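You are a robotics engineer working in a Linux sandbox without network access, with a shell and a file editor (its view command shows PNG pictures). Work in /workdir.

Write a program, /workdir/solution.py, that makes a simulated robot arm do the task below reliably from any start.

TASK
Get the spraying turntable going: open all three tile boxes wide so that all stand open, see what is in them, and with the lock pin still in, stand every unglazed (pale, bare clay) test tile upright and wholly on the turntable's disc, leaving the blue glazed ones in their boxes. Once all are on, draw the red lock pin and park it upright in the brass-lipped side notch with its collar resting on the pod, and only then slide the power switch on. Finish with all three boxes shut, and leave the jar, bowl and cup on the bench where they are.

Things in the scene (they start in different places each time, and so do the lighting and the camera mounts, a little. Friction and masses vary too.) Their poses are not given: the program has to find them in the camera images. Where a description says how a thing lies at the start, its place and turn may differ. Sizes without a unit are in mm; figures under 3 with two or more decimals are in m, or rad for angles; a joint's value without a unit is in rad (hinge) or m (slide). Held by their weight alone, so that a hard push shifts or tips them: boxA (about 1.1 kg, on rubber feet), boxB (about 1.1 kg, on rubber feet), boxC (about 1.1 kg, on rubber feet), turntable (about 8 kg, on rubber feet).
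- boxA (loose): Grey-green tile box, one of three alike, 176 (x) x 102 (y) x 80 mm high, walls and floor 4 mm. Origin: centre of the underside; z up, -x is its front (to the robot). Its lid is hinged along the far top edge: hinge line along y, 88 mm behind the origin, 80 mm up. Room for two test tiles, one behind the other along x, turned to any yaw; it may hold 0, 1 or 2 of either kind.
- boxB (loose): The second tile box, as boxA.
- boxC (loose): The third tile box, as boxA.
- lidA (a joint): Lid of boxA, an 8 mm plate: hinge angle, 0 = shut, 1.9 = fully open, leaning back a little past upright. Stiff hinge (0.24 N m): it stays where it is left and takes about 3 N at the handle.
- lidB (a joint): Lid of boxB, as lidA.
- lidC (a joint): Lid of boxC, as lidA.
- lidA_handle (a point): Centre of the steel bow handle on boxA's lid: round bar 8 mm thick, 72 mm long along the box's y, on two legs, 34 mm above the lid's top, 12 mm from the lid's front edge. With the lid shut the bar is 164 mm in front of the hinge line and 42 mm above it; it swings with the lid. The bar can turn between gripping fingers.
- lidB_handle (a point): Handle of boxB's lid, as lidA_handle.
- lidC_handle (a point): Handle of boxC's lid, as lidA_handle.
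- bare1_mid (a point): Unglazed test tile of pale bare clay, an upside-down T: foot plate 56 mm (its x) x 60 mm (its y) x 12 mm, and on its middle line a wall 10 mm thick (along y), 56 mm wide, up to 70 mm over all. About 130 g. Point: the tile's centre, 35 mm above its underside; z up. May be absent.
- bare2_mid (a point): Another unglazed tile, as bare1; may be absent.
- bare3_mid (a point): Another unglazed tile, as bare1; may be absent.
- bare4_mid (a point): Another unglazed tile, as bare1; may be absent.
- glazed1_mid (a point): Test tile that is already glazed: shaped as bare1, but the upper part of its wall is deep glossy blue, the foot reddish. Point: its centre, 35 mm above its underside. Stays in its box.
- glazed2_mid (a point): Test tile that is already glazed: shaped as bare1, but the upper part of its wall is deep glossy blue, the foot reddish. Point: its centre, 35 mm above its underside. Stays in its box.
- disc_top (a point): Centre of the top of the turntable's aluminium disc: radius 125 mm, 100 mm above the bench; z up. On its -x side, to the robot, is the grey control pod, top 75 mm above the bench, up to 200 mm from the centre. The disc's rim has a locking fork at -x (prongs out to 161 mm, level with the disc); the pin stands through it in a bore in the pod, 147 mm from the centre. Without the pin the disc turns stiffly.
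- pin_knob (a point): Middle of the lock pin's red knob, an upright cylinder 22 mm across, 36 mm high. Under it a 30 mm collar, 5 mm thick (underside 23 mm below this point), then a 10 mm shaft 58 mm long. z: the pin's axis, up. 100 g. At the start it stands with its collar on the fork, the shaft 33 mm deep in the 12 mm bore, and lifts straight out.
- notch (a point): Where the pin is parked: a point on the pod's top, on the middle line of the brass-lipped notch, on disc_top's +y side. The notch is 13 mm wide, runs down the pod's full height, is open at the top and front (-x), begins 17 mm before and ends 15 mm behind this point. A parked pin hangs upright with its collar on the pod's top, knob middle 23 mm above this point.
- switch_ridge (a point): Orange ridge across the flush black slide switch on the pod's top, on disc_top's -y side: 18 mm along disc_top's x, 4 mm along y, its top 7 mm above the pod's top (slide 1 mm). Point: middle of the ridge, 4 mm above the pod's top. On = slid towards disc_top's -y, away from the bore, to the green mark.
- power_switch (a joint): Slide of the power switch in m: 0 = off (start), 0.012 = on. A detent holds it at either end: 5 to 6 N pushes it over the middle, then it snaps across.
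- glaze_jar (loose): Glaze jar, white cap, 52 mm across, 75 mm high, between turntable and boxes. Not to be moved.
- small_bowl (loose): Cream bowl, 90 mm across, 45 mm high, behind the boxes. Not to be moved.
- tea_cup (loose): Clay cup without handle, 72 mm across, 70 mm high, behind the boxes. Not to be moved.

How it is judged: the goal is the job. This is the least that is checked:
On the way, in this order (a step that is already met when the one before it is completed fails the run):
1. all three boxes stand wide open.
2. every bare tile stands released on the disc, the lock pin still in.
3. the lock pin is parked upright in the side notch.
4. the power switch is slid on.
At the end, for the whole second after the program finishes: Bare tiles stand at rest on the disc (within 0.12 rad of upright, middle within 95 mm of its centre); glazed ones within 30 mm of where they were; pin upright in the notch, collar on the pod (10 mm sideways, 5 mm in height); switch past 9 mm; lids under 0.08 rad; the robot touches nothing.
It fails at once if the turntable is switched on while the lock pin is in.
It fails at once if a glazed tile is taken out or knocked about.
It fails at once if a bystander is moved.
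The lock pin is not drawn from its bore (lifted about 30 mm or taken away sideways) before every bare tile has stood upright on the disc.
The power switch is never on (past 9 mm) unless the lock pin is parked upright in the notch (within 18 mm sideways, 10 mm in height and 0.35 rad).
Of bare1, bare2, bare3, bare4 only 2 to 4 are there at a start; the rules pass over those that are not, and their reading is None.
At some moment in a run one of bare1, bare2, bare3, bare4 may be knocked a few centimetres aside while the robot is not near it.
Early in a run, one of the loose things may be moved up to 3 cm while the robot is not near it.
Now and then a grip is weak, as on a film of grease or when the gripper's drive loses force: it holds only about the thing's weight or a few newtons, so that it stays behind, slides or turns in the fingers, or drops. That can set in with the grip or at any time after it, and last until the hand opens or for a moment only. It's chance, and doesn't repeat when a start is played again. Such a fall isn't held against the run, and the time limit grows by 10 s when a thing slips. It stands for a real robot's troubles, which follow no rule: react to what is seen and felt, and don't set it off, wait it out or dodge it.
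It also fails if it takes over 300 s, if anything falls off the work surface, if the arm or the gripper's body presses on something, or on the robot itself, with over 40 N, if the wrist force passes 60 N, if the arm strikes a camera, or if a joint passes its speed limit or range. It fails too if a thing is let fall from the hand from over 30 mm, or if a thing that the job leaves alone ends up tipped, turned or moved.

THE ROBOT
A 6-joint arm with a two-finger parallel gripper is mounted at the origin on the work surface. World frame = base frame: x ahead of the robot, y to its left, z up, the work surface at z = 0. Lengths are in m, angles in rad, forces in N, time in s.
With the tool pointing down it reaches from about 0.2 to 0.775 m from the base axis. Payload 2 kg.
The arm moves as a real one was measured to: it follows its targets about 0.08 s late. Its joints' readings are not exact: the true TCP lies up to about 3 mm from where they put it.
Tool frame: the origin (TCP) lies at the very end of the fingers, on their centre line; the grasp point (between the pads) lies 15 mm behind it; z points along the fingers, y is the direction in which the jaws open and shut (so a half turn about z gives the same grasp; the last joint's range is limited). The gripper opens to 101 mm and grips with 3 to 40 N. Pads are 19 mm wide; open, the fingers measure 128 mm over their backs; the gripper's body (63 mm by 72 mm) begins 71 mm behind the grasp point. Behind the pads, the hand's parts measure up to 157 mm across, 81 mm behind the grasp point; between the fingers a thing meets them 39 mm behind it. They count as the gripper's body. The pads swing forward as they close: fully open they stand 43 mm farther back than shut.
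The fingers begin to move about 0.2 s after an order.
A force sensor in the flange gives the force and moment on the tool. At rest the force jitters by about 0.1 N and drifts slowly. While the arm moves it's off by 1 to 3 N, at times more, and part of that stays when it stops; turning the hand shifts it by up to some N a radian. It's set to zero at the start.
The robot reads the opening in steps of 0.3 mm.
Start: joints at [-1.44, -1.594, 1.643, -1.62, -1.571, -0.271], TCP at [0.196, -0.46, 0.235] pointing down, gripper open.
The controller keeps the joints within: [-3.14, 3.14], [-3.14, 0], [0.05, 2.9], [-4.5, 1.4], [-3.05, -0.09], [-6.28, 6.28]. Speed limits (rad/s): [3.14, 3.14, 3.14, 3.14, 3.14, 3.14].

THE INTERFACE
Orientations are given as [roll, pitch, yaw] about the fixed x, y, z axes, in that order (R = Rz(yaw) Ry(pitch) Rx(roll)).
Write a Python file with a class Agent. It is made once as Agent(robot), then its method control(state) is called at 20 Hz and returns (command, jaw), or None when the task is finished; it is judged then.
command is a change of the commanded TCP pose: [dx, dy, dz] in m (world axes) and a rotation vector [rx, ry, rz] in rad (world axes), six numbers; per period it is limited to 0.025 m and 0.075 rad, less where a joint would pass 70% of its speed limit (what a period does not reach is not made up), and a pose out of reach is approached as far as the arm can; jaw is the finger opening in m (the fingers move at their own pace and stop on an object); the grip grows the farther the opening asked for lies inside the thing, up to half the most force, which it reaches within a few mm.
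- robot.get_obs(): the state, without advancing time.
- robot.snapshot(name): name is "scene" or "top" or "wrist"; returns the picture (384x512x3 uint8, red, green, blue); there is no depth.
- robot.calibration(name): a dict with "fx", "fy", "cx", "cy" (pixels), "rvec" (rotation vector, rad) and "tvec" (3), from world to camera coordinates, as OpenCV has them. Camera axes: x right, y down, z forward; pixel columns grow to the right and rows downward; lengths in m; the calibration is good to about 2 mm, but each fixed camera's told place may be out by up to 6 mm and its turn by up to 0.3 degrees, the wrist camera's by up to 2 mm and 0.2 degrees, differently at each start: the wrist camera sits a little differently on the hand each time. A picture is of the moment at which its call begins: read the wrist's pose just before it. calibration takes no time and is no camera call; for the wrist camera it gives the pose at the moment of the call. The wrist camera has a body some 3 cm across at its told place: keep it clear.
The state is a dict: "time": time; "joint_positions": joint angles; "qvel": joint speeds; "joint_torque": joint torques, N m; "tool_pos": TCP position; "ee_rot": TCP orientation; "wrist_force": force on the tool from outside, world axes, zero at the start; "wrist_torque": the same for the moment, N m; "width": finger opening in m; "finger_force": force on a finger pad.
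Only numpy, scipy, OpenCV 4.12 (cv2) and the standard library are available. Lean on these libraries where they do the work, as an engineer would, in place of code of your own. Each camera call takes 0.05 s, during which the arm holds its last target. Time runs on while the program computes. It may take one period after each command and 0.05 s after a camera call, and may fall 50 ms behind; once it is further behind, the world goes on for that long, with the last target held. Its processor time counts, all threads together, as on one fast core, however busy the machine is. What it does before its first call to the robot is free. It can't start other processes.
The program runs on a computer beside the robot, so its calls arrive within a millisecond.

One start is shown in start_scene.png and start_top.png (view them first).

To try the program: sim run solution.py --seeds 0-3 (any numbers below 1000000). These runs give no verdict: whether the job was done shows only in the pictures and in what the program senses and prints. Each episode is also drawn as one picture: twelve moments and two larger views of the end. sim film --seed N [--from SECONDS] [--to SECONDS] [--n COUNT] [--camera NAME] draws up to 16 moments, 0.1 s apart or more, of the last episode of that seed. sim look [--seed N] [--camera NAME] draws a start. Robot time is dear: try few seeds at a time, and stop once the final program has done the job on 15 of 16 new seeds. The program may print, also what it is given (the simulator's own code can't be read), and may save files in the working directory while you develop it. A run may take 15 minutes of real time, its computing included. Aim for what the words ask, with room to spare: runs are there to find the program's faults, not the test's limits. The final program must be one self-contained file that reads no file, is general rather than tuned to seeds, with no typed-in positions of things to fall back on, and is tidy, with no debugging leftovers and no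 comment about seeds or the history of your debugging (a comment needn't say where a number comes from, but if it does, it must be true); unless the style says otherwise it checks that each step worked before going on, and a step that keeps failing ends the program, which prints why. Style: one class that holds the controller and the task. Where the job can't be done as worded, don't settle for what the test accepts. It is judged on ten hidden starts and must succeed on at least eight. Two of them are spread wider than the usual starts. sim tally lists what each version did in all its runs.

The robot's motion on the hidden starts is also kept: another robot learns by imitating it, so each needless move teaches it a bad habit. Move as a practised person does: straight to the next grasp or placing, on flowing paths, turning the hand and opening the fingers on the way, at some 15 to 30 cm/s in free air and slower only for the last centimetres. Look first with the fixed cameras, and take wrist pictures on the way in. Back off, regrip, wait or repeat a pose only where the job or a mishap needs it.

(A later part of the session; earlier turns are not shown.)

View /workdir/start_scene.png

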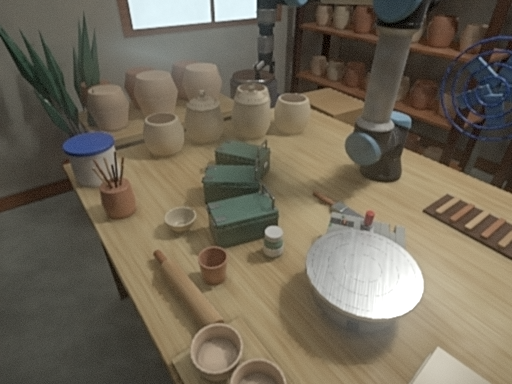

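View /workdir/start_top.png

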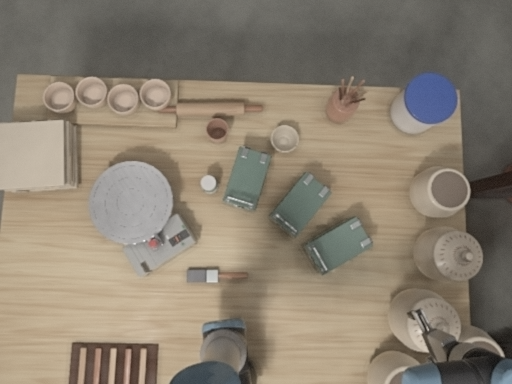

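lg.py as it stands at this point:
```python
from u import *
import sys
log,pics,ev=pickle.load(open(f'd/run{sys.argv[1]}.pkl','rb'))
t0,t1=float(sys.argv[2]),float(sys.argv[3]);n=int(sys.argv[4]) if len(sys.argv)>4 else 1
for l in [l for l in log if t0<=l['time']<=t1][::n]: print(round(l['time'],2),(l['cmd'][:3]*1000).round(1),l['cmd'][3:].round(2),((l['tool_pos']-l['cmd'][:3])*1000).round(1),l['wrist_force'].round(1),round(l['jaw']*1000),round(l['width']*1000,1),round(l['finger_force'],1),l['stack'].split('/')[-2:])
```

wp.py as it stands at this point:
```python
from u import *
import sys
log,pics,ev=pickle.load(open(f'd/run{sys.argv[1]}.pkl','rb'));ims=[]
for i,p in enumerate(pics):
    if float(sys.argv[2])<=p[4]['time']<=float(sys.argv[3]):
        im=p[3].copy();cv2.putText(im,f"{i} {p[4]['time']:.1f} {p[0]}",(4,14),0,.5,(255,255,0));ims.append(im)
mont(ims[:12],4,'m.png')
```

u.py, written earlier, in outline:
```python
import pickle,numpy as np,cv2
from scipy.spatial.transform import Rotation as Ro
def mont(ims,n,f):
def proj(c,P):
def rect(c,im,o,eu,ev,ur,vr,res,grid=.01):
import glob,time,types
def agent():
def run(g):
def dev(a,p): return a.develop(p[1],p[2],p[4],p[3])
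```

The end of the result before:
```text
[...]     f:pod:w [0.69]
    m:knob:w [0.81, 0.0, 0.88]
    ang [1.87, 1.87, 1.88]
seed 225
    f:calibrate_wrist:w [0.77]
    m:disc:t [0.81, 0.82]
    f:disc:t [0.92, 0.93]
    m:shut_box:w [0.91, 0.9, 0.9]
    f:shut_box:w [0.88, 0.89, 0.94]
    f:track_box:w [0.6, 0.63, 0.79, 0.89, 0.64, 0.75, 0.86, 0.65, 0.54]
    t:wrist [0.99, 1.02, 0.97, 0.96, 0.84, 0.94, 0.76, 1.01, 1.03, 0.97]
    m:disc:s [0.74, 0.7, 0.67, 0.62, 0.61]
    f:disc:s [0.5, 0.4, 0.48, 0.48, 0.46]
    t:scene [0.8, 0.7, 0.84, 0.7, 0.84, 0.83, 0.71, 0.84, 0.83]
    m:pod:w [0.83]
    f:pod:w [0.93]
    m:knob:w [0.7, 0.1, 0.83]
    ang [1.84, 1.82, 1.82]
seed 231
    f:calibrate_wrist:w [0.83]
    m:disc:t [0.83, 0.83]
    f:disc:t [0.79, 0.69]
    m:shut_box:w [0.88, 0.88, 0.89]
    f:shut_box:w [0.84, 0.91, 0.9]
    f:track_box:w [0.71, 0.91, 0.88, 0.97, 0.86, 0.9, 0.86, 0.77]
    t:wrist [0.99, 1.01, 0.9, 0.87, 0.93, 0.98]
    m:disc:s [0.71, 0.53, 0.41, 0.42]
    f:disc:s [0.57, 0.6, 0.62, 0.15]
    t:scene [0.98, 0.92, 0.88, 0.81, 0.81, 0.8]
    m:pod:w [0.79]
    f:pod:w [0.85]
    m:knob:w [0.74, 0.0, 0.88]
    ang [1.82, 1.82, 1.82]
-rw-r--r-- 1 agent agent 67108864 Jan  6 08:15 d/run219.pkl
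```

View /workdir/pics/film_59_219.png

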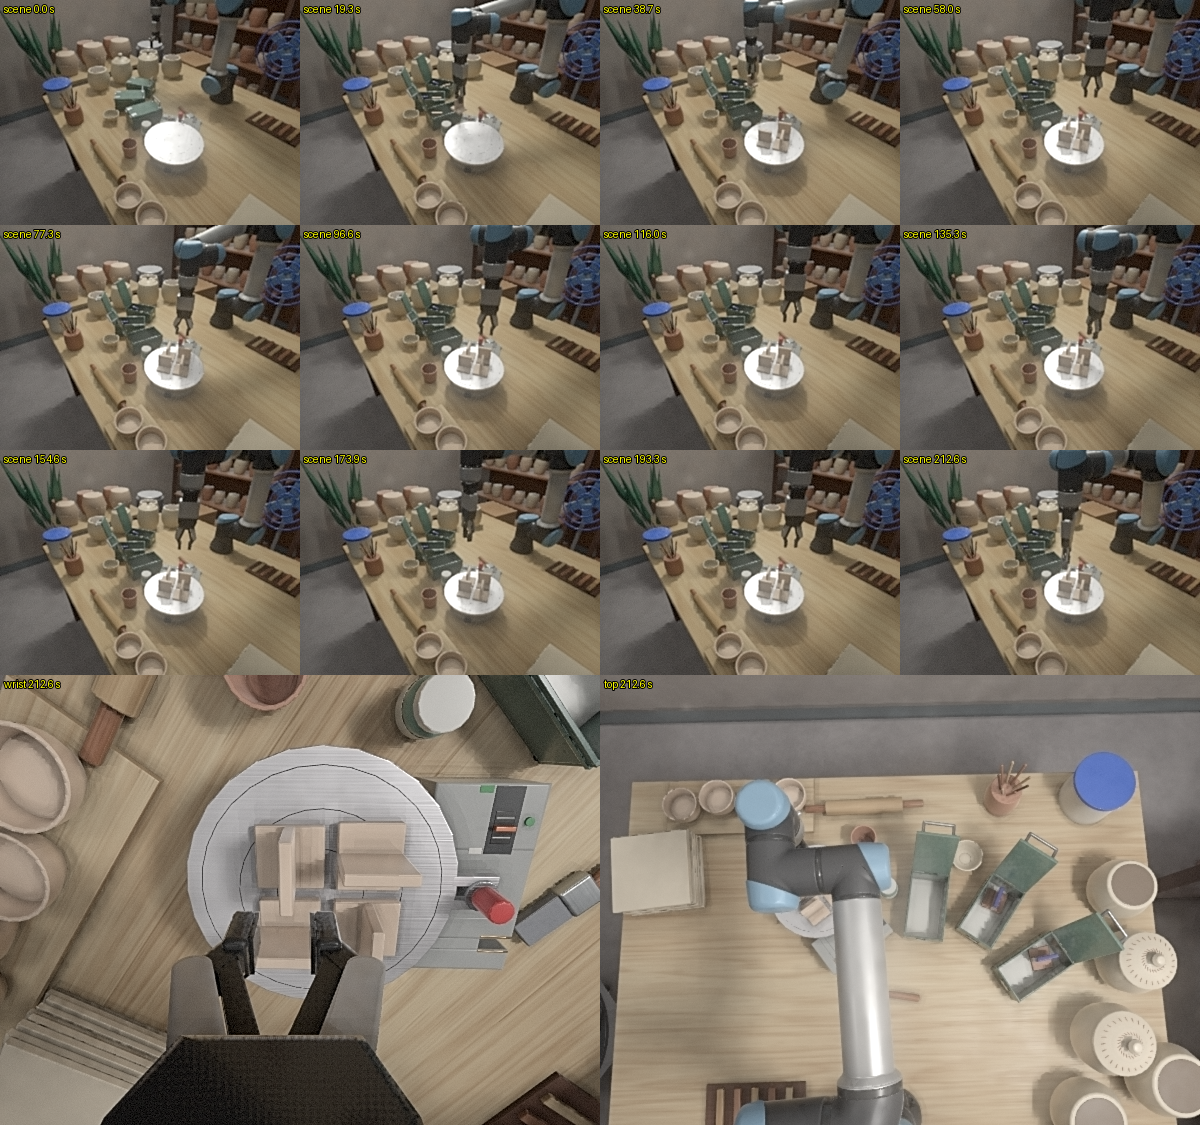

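```bash
cd /workdir && python - <<'E'
import pickle,numpy as np
np.set_printoptions(precision=4,suppress=True)
U=pickle._Unpickler(open('d/run219.pkl','rb'))
try: U.load()
except Exception as e: print('stop',type(e))
log=U.memo[0]
pics=[x for x in U.memo.values() if isinstance(x,tuple) and len(x)==6 and isinstance(x[0],str)]
print(len(log),len(pics))
pickle.dump((log,pics[:40],[]),open('d/run219.pkl','wb'))
for i,p in enumerate(pics[:34]): print(i,p[0],p[1],round(p[4]['time'],1),p[5]['table'])
log,pics,ev=pickle.load(open('d/run215.pkl','rb'))
i=np.argmax([np.linalg.norm(l['wrist_force']) for l in log]); t=log[i]['time']; print(t)
import os; os.system(f'python lg.py 215 {t-.6} {t+.8} 1')
E
python wp.py 219 30 47; cp m.png m8.png; python wp.py 212 36 48; cp m.png m9.png
```

View /workdir/m8.png

View /workdir/m9.png

```text
29.98 [452.9 328.5 197.5] [-4.08  0.    0.  ] [ -5.6 -26.5  -0.3] [ 1.1 -5.1 -1.2] 0 8.8 24.6 ['set_down', 'carry']
30.03 [454.3 334.9 194.7] [-4.08  0.    0.  ] [ -4.5 -21.2   2.9] [ 1.2 -5.   0.2] 0 8.8 24.6 ['set_down', 'carry']
30.08 [455.2 339.  189.7] [-4.08  0.    0.  ] [ -3.2 -15.5   7.7] [ 1.6 -5.   0. ] 0 8.8 24.6 ['set_down', 'carry']
30.13 [455.6 341.1 182.1] [-4.08  0.    0.  ] [ -2.  -10.   13.5] [ 1.9 -4.9 -0.7] 0 8.8 24.6 ['set_down', 'carry']
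30.18 [455.7 341.4 173.1] [-4.08  0.    0.  ] [-0.9 -4.8 18.6] [ 1.8 -4.2 -0.4] 0 8.8 24.6 ['set_down', 'carry']
30.23 [455.7 341.4 165.2] [-4.08  0.    0.  ] [-0.2 -1.6 20.2] [ 2.2 -4.7 -0.2] 0 8.8 24.6 ['set_down', 'carry']
30.28 [455.7 341.4 159.3] [-4.08  0.    0.  ] [-0.  -0.3 18.1] [ 2.1 -5.1 -1.8] 0 8.8 24.6 ['set_down', 'carry']
30.33 [455.7 341.4 154.9] [-4.08  0.    0.  ] [-0.1 -0.  14.3] [ 1.2 -6.2 -1.8] 0 8.8 24.6 ['set_down', 'carry']
30.38 [455.7 341.4 150.9] [-4.08  0.    0.  ] [-0.2 -0.  11.5] [ 1.4 -5.9 -3.2] 0 8.8 24.6 ['set_down', 'carry']
30.43 [455.7 341.4 147. ] [-4.08  0.    0.  ] [-0.2 -0.1 10.1] [ 1.5 -5.7 -1.5] 0 8.8 24.6 ['set_down', 'carry']
30.48 [455.7 341.4 144.2] [-4.08  0.    0.  ] [-0.2 -0.1  8.6] [ 0.8 -5.2 -1. ] 0 8.8 24.6 ['set_down', 'carry']
30.53 [456.2 341.7 149.4] [-4.08  0.    0.  ] [0. 0. 0.] [ 4.2 -2.2 31.2] 0 8.8 30.4 ['carry', 'relieve']
30.58 [456.2 341.7 149.4] [-4.08  0.    0.  ] [ 0.9  0.4 -0.4] [-6.7 -8.7 45.4] 22 9.1 26.7 ['set_down', 'release']
30.63 [456.2 341.7 149.4] [-4.08  0.    0.  ] [0.6 0.3 0.4] [ 1.1 -5.   8.2] 22 9.1 20.9 ['set_down', 'release']
30.68 [456.2 341.7 149.4] [-4.08  0.    0.  ] [0.4 0.2 0.6] [ 1.6 -5.3  4.8] 22 9.1 19.2 ['set_down', 'release']
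30.73 [456.2 341.7 149.4] [-4.08  0.    0.  ] [0.3 0.1 0.6] [ 1.6 -5.1  4.8] 22 9.1 19.1 ['set_down', 'release']
30.78 [456.2 341.7 149.4] [-4.08  0.    0.  ] [0.3 0.2 0.6] [ 1.9 -4.8  5.7] 22 9.1 19.1 ['set_down', 'release']
30.83 [456.2 341.7 150.5] [-4.08  0.    0.  ] [ 0.1  0.1 -0.8] [ 1.6 -5.3 -0.4] 22 14.2 0.0 ['move_tile', 'follow']
30.88 [456.2 341.7 153.5] [-4.08  0.    0.  ] [-0.  -0.  -3.9] [ 1.6 -5.7 -0.2] 22 20.4 0.0 ['move_tile', 'follow']
30.93 [456.2 341.7 158.5] [-4.08  0.    0.  ] [-0.1 -0.  -8.3] [ 1.7 -5.3 -1. ] 22 21.9 0.0 ['move_tile', 'follow']
30.98 [456.2 341.7 165.5] [-4.08  0.    0.  ] [ -0.2  -0.1 -13.2] [ 1. -6. -2.] 22 21.9 0.0 ['move_tile', 'follow']
31.03 [456.2 341.7 174.2] [-4.08  0.    0.  ] [ -0.2  -0.1 -18. ] [ 1.5 -5.8 -2.1] 22 21.9 0.0 ['move_tile', 'follow']
31.08 [456.2 341.7 183.2] [-4.08  0.    0.  ] [ -0.2  -0.1 -21.1] [ 1.8 -5.9 -1.7] 22 21.9 0.0 ['move_tile', 'follow']
31.13 [456.2 341.6 193. ] [-4.08  0.    0.  ] [ -0.1  -0.1 -23.2] [ 1.4 -5.9 -0.3] 22 21.9 0.0 ['move_tile', 'follow']
31.18 [456.1 341.6 203.9] [-4.08  0.    0.  ] [  0.    0.  -25.2] [ 1.5 -5.7 -1.3] 26 21.9 0.0 ['move_tile', 'follow']
31.23 [456.1 341.6 214.2] [-4.08  0.    0.  ] [  0.1   0.1 -26.1] [ 1.6 -5.8 -1.4] 26 21.9 0.0 ['move_tile', 'follow']
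31.28 [456.  341.5 222.6] [-4.08  0.    0.  ] [  0.2   0.1 -24.2] [ 1.1 -5.2 -0.8] 26 21.9 0.0 ['move_tile', 'follow']
31.33 [455.9 341.5 229. ] [-4.08  0.    0.  ] [  0.3   0.2 -20.2] [ 0.3 -5.2 -0. ] 26 21.9 0.0 ['move_tile', 'follow']
31.38 [455.8 341.4 233.4] [-4.08  0.    0.  ] [  0.4   0.2 -15.3] [-0.4 -5.  -0.1] 26 21.9 0.0 ['move_tile', 'follow']
stop <class 'EOFError'>
4120 108
0 task wrist 0.0 None
1 survey_bench top 0.1 None
2 sight_lid wrist 1.5 [0.5878 0.1851 0.     0.6351]
3 look_in_passing wrist 5.7 [0.5878 0.1851 0.     0.6351]
4 sight_lid wrist 6.4 [0.5878 0.1851 0.     0.6351]
5 look_in_passing wrist 10.5 [0.5878 0.1851 0.     0.6351]
6 sight_lid wrist 11.5 [0.5878 0.1851 0.     0.6351]
7 look_in_passing wrist 15.6 [0.5878 0.1851 0.     0.6351]
8 sight_tile wrist 16.7 [0.5878 0.1851 0.     0.6351]
9 survey_disc top 17.8 [0.5878 0.1851 0.     0.6351]
10 survey_disc scene 17.9 [0.5877 0.1787 0.     0.6351]
11 sight_tile wrist 22.6 [0.5877 0.1787 0.     0.6351]
12 survey_disc top 23.7 [0.5877 0.1787 0.     0.6351]
13 survey_disc scene 23.8 [0.588  0.1788 0.     0.6351]
14 sight_tile wrist 28.7 [0.588  0.1788 0.     0.6351]
15 survey_disc top 29.9 [0.588  0.1788 0.     0.6351]
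16 survey_disc scene 30.0 [0.5878 0.1786 0.     0.6351]
17 sight_tile wrist 35.9 [0.5878 0.1786 0.     0.6351]
18 survey_disc top 37.0 [0.5878 0.1786 0.     0.6351]
19 survey_disc scene 37.1 [0.5875 0.1786 0.     0.6351]
20 draw_pin wrist 41.8 [0.5875 0.1786 0.     0.6351]
21 survey_disc top 42.6 [0.587  0.1783 0.     0.6321]
22 survey_disc scene 42.7 [0.587  0.1782 0.     0.6321]
23 sight_tile wrist 44.6 [0.587  0.1782 0.     0.6321]
24 look_at wrist 45.7 [0.587  0.1782 0.     0.6321]
25 sight_tile wrist 48.2 [0.587  0.1782 0.     0.6321]
26 sight_tile wrist 49.6 [0.587  0.1782 0.     0.6321]
27 look_at wrist 50.7 [0.587  0.1782 0.     0.6321]
28 sight_tile wrist 52.8 [0.587  0.1782 0.     0.6321]
29 draw_pin wrist 53.6 [0.587  0.1782 0.     0.6321]
30 survey_disc top 54.4 [0.5926 0.1821 0.     0.6309]
31 survey_disc scene 54.5 [0.5875 0.1785 0.     0.6309]
32 sight_tile wrist 56.6 [0.5875 0.1785 0.     0.6309]
33 look_at wrist 57.7 [0.5875 0.1785 0.     0.6309]
30.5833
```

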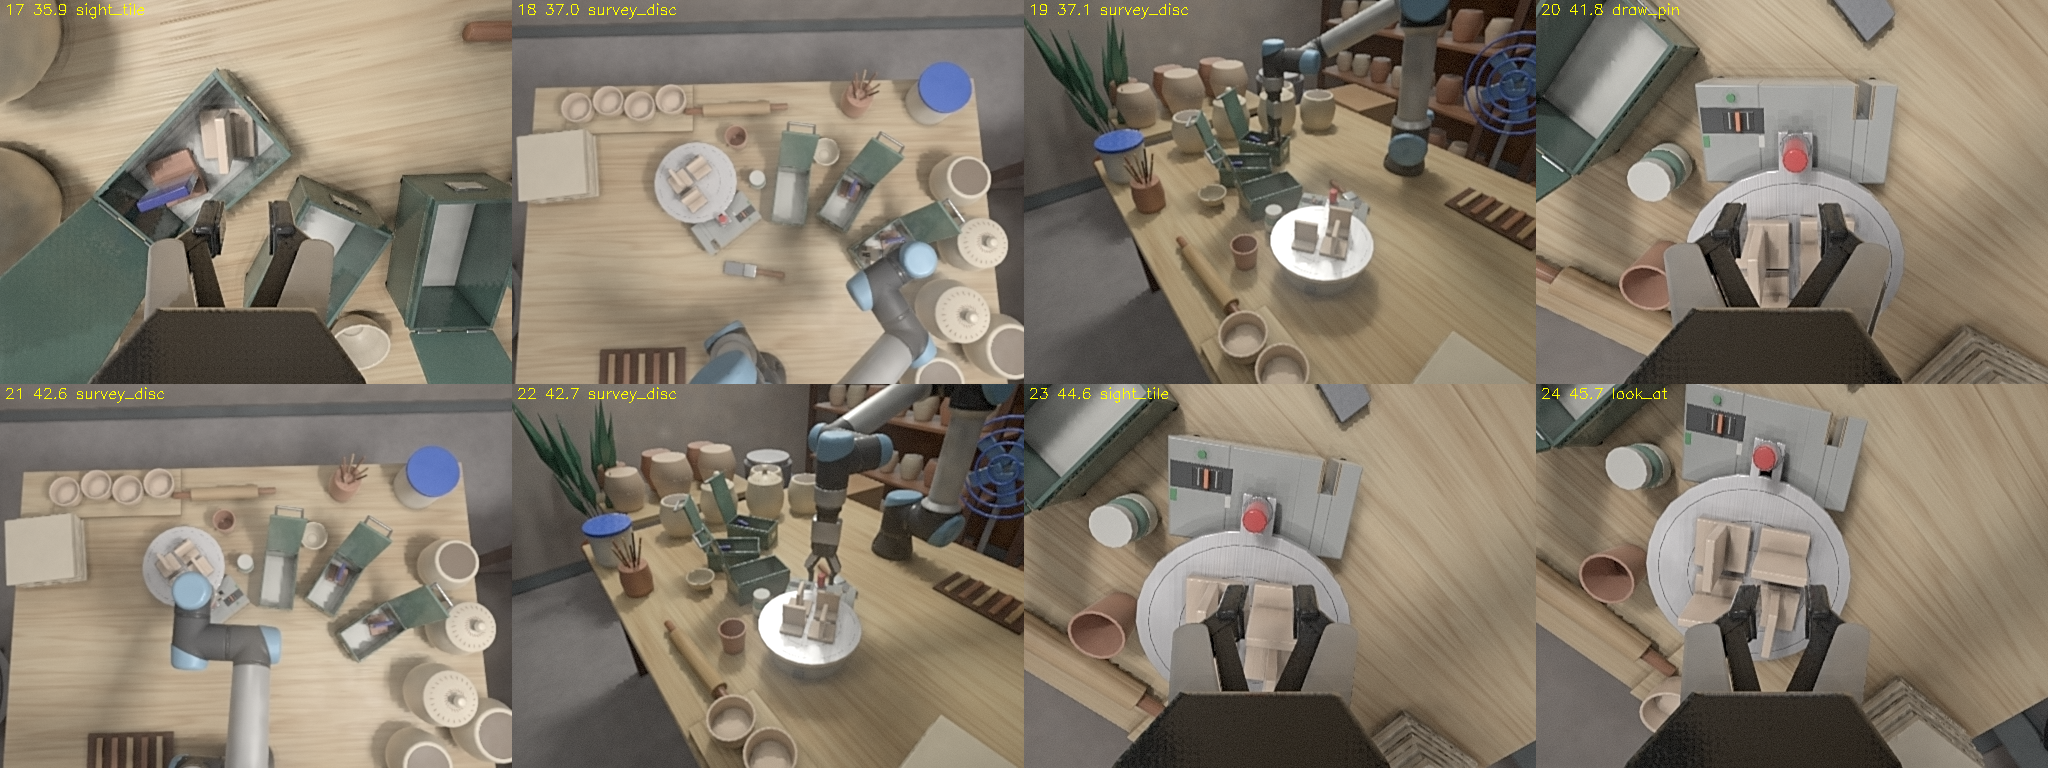

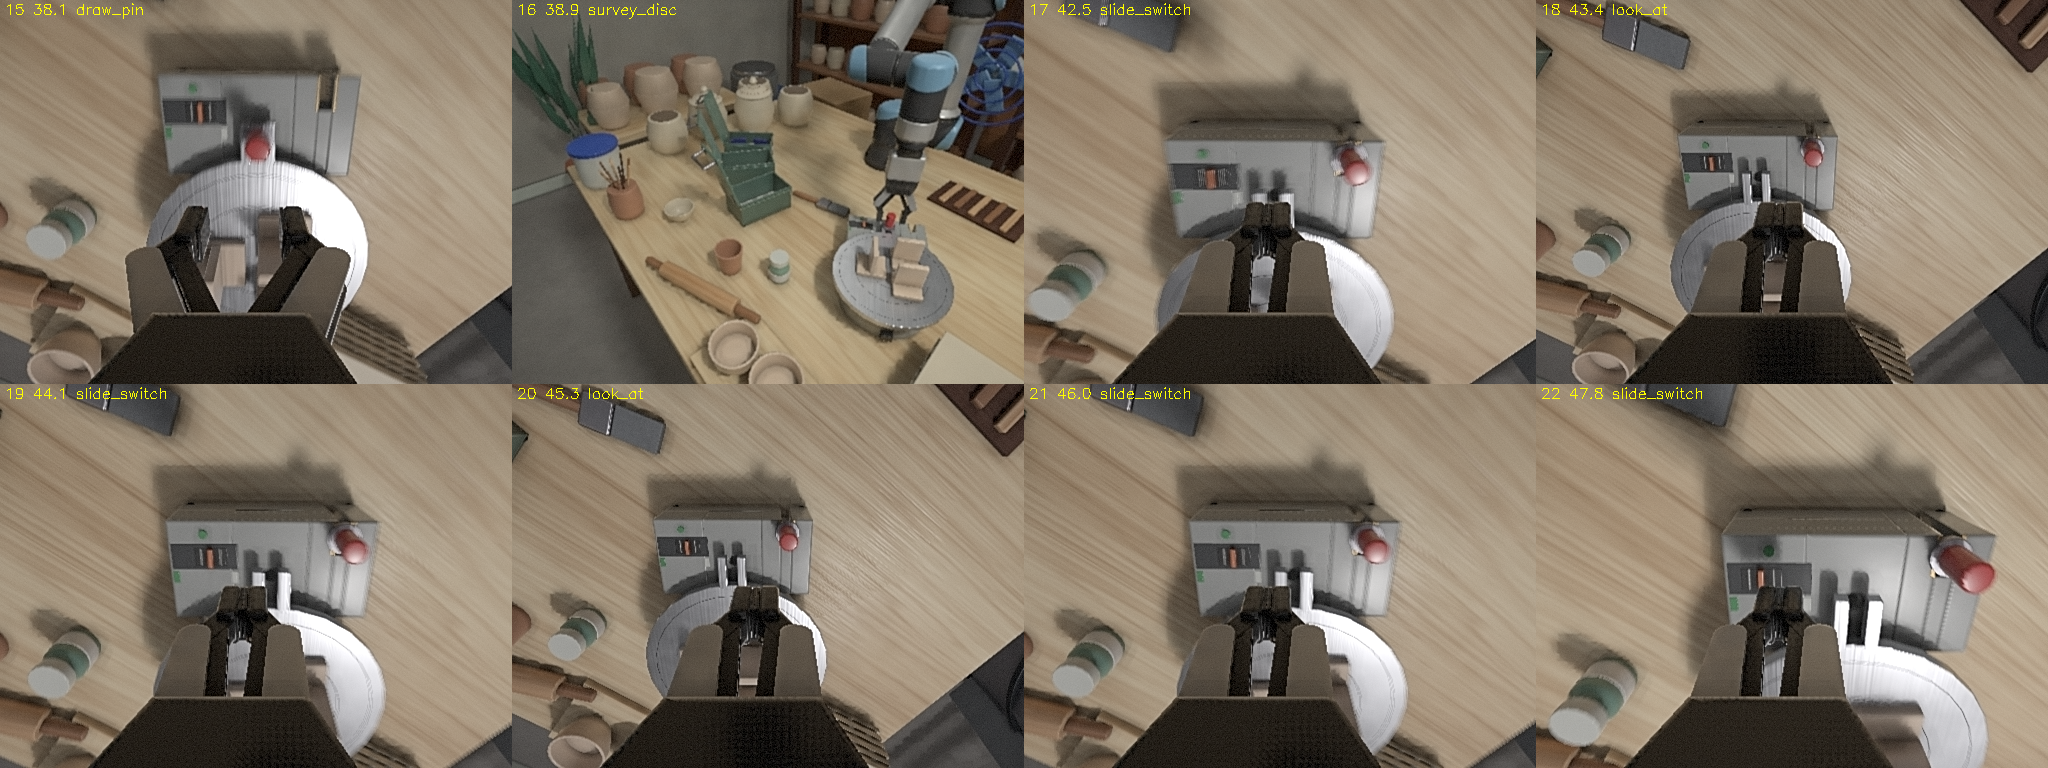

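```bash
cd /workdir && cat > t8.py <<'E'
from u import *
from types import SimpleNamespace as NS
import sys
a=agent(); ns=a.ns
om,of=a.match,a.fit; rec={}
def m(*x,**k): r=om(*x,**k); rec['m']=r; return r
def f(*x,**k): r=of(*x,**k); rec['f']=r; return r
a.match,a.fit=m,f
for s in (219,204,212,214,215,217,225,231):
    log,pics,ev=pickle.load(open(f'd/run{s}.pkl','rb'))
    rel=[(l['time'],l['cmd']) for l,k in zip(log[1:],log) if l['stack'].endswith('set_down/release') and not k['stack'].endswith('set_down/release')]
    print('seed',s)
    for p in pics[:24 if s==219 else 99]:
        if p[0]!='survey_disc': continue
        a.top_shift=p[5]['top']; T=p[5]['table']; v=dev(a,p); c=a.find_disc(v,T)
        out=[]
        chart=a.chart(v,np.r_[T[:2],.13,0],(.2,.2))
        for t,cmd in rel:
            if t<p[4]['time']:
                seen=run(a.search_tiles(v,chart,.1,[cmd[:2]-T[:2]],(.024,.024),1))
                out.append((round(float(seen[0].score),2),((seen[0].frame[:2]-cmd[:2])*1e3).round().tolist()) if seen else None)
        print('  ',p[1],round(p[4]['time']),'m',round(rec['m'][1],2),((rec['m'][0][:2]-T[:2])*1e3).round(),'f',round(rec['f'][1],2),((rec['f'][0][:2]-T[:2])*1e3).round(),out)
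E
python t8.py
```

```text
seed 219
   top 18 m 0.81 [ 0. -8.] f 0.83 [-0. -6.] []
   scene 18 m 0.64 [36. 44.] f 0.22 [38. 46.] []
   top 24 m 0.76 [0. 0.] f 0.84 [0. 0.] [(0.51, [-1.0, -2.0])]
   scene 24 m 0.63 [40. 40.] f 0.2 [40. 39.] [(0.75, [4.0, 10.0])]
   top 30 m 0.68 [0. 0.] f 0.82 [-0. -0.] [(0.54, [-13.0, -10.0]), (0.51, [5.0, -1.0])]
   scene 30 m 0.64 [44. 44.] f 0.16 [41. 43.] [(0.63, [4.0, 9.0]), (0.77, [5.0, 9.0])]
   top 37 m 0.62 [0. 0.] f 0.79 [-0. -0.] [(0.57, [-14.0, -11.0]), (0.51, [3.0, 0.0]), (0.55, [-5.0, 1.0])]
   scene 37 m 0.62 [40. 44.] f 0.16 [41. 41.] [(0.68, [3.0, 9.0]), (0.85, [5.0, 9.0]), (0.73, [6.0, 13.0])]
   top 43 m 0.61 [0. 0.] f 0.81 [ 0. -0.] [(0.59, [-13.0, -10.0]), (0.45, [28.0, 16.0]), (0.53, [-9.0, 4.0]), (0.49, [7.0, 2.0])]
   scene 43 m 0.59 [48. 48.] f 0.12 [45. 44.] [(0.69, [3.0, 9.0]), (0.75, [-28.0, -19.0]), (0.66, [4.0, 13.0]), (0.68, [15.0, 19.0])]
seed 204
   top 18 m 0.81 [-8.  4.] f 0.84 [-8.  4.] []
   scene 18 m 0.75 [8. 4.] f 0.54 [8. 8.] []
   scene 25 m 0.65 [8. 4.] f 0.41 [10.  3.] [(0.9, [8.0, 3.0])]
   scene 32 m 0.56 [8. 4.] f 0.49 [8. 8.] [(0.8, [10.0, 4.0]), (0.87, [8.0, 4.0])]
   scene 38 m 0.45 [8. 4.] f 0.39 [9. 3.] [(0.82, [10.0, 5.0]), (0.91, [8.0, 5.0]), (0.92, [7.0, 4.0])]
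   scene 59 m 0.47 [8. 4.] f 0.34 [8. 4.] [(0.81, [10.0, 5.0]), (0.89, [7.0, 3.0]), (0.92, [7.0, 4.0])]
seed 212
   top 18 m 0.78 [-4.  0.] f 0.82 [-5.  1.] []
   scene 18 m 0.79 [4. 4.] f 0.55 [6. 4.] []
   scene 25 m 0.67 [4. 4.] f 0.6 [5. 4.] [(0.91, [1.0, 6.0])]
   scene 33 m 0.57 [4. 4.] f 0.59 [5. 4.] [(0.81, [1.0, 6.0]), (0.74, [-1.0, 6.0])]
   scene 39 m 0.49 [8. 8.] f 0.57 [5. 6.] [(0.8, [1.0, 5.0]), (0.72, [-1.0, 5.0]), (0.92, [-4.0, 2.0])]
   scene 64 m 0.47 [8. 8.] f 0.51 [6. 6.] [(0.8, [1.0, 6.0]), (0.75, [-1.0, 5.0]), (0.92, [-4.0, 2.0])]
seed 214
   top 18 m 0.79 [0. 4.] f 0.81 [1. 4.] []
   scene 18 m 0.81 [12.  4.] f 0.67 [11.  4.] []
   scene 25 m 0.72 [12.  4.] f 0.71 [10.  4.] [(0.84, [9.0, 2.0])]
   scene 32 m 0.64 [12.  4.] f 0.62 [11.  3.] [(0.86, [9.0, 2.0]), (0.82, [6.0, 0.0])]
   scene 41 m 0.55 [12.  4.] f 0.57 [11.  4.] [(0.81, [9.0, 2.0]), (0.8, [6.0, 0.0]), (0.89, [10.0, 3.0])]
   scene 47 m 0.41 [8. 4.] f 0.49 [7. 2.] [(0.82, [9.0, 2.0]), (0.77, [5.0, -1.0]), (0.97, [11.0, 3.0]), (0.79, [8.0, 0.0])]
   scene 69 m 0.38 [8. 4.] f 0.62 [7. 2.] [(0.82, [9.0, 2.0]), (0.78, [7.0, 2.0]), (0.97, [11.0, 3.0]), (0.8, [8.0, 0.0])]
seed 215
   top 18 m 0.81 [ 0. -4.] f 0.9 [-0. -5.] []
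   scene 18 m 0.78 [ 8. 16.] f 0.46 [ 9. 18.] []
   scene 27 m 0.71 [ 8. 16.] f 0.54 [12. 13.] [(0.82, [10.0, 12.0])]
   scene 34 m 0.64 [ 8. 12.] f 0.52 [11.  9.] [(0.71, [10.0, 13.0]), (0.72, [9.0, 12.0])]
   scene 56 m 0.61 [ 8. 12.] f 0.52 [11.  9.] [(0.72, [10.0, 12.0]), (0.74, [9.0, 12.0])]
seed 217
   top 18 m 0.81 [-4. -8.] f 0.75 [-2. -8.] []
   scene 18 m 0.83 [12. 12.] f 0.65 [13. 13.] []
   scene 26 m 0.67 [12. 12.] f 0.56 [12. 13.] [(0.9, [10.0, 11.0])]
   scene 33 m 0.57 [12. 12.] f 0.59 [12. 14.] [(0.94, [10.0, 12.0]), (0.76, [5.0, 8.0])]
   scene 42 m 0.46 [12. 12.] f 0.49 [14. 12.] [(0.92, [10.0, 12.0]), (0.72, [0.0, 12.0]), (0.85, [10.0, 12.0])]
   scene 48 m 0.35 [16. 12.] f 0.39 [17. 10.] [(0.9, [10.0, 12.0]), (0.65, [25.0, -9.0]), (0.93, [9.0, 13.0]), (0.87, [5.0, 8.0])]
   scene 69 m 0.33 [16. 12.] f 0.54 [13. 11.] [(0.94, [10.0, 12.0]), (0.79, [4.0, 8.0]), (0.94, [9.0, 13.0]), (0.85, [7.0, 10.0])]
seed 225
   top 17 m 0.82 [ 0. -4.] f 0.93 [-3. -7.] []
   scene 17 m 0.74 [ 8. 12.] f 0.5 [ 4. 15.] []
   scene 23 m 0.7 [ 8. 12.] f 0.4 [ 5. 13.] [(0.8, [7.0, 11.0])]
   scene 30 m 0.67 [ 8. 12.] f 0.48 [ 4. 15.] [(0.71, [7.0, 12.0]), (0.84, [5.0, 10.0])]
   scene 35 m 0.62 [ 8. 12.] f 0.48 [ 5. 12.] [(0.7, [7.0, 11.0]), (0.84, [4.0, 10.0]), (0.84, [8.0, 12.0])]
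   scene 56 m 0.61 [ 8. 12.] f 0.46 [ 5. 12.] [(0.71, [6.0, 11.0]), (0.84, [5.0, 10.0]), (0.84, [8.0, 12.0])]
seed 231
   top 17 m 0.83 [-4.  4.] f 0.69 [-8.  2.] []
   scene 18 m 0.71 [8. 4.] f 0.57 [4. 3.] []
   scene 25 m 0.53 [8. 4.] f 0.6 [5. 4.] [(0.97, [6.0, 3.0])]
   scene 32 m 0.41 [8. 4.] f 0.62 [3. 3.] [(0.93, [5.0, 2.0]), (0.88, [5.0, 2.0])]
   scene 53 m 0.42 [24. 12.] f 0.15 [24. 11.] [(0.81, [-5.0, -16.0]), (0.81, [-3.0, -3.0])]
```

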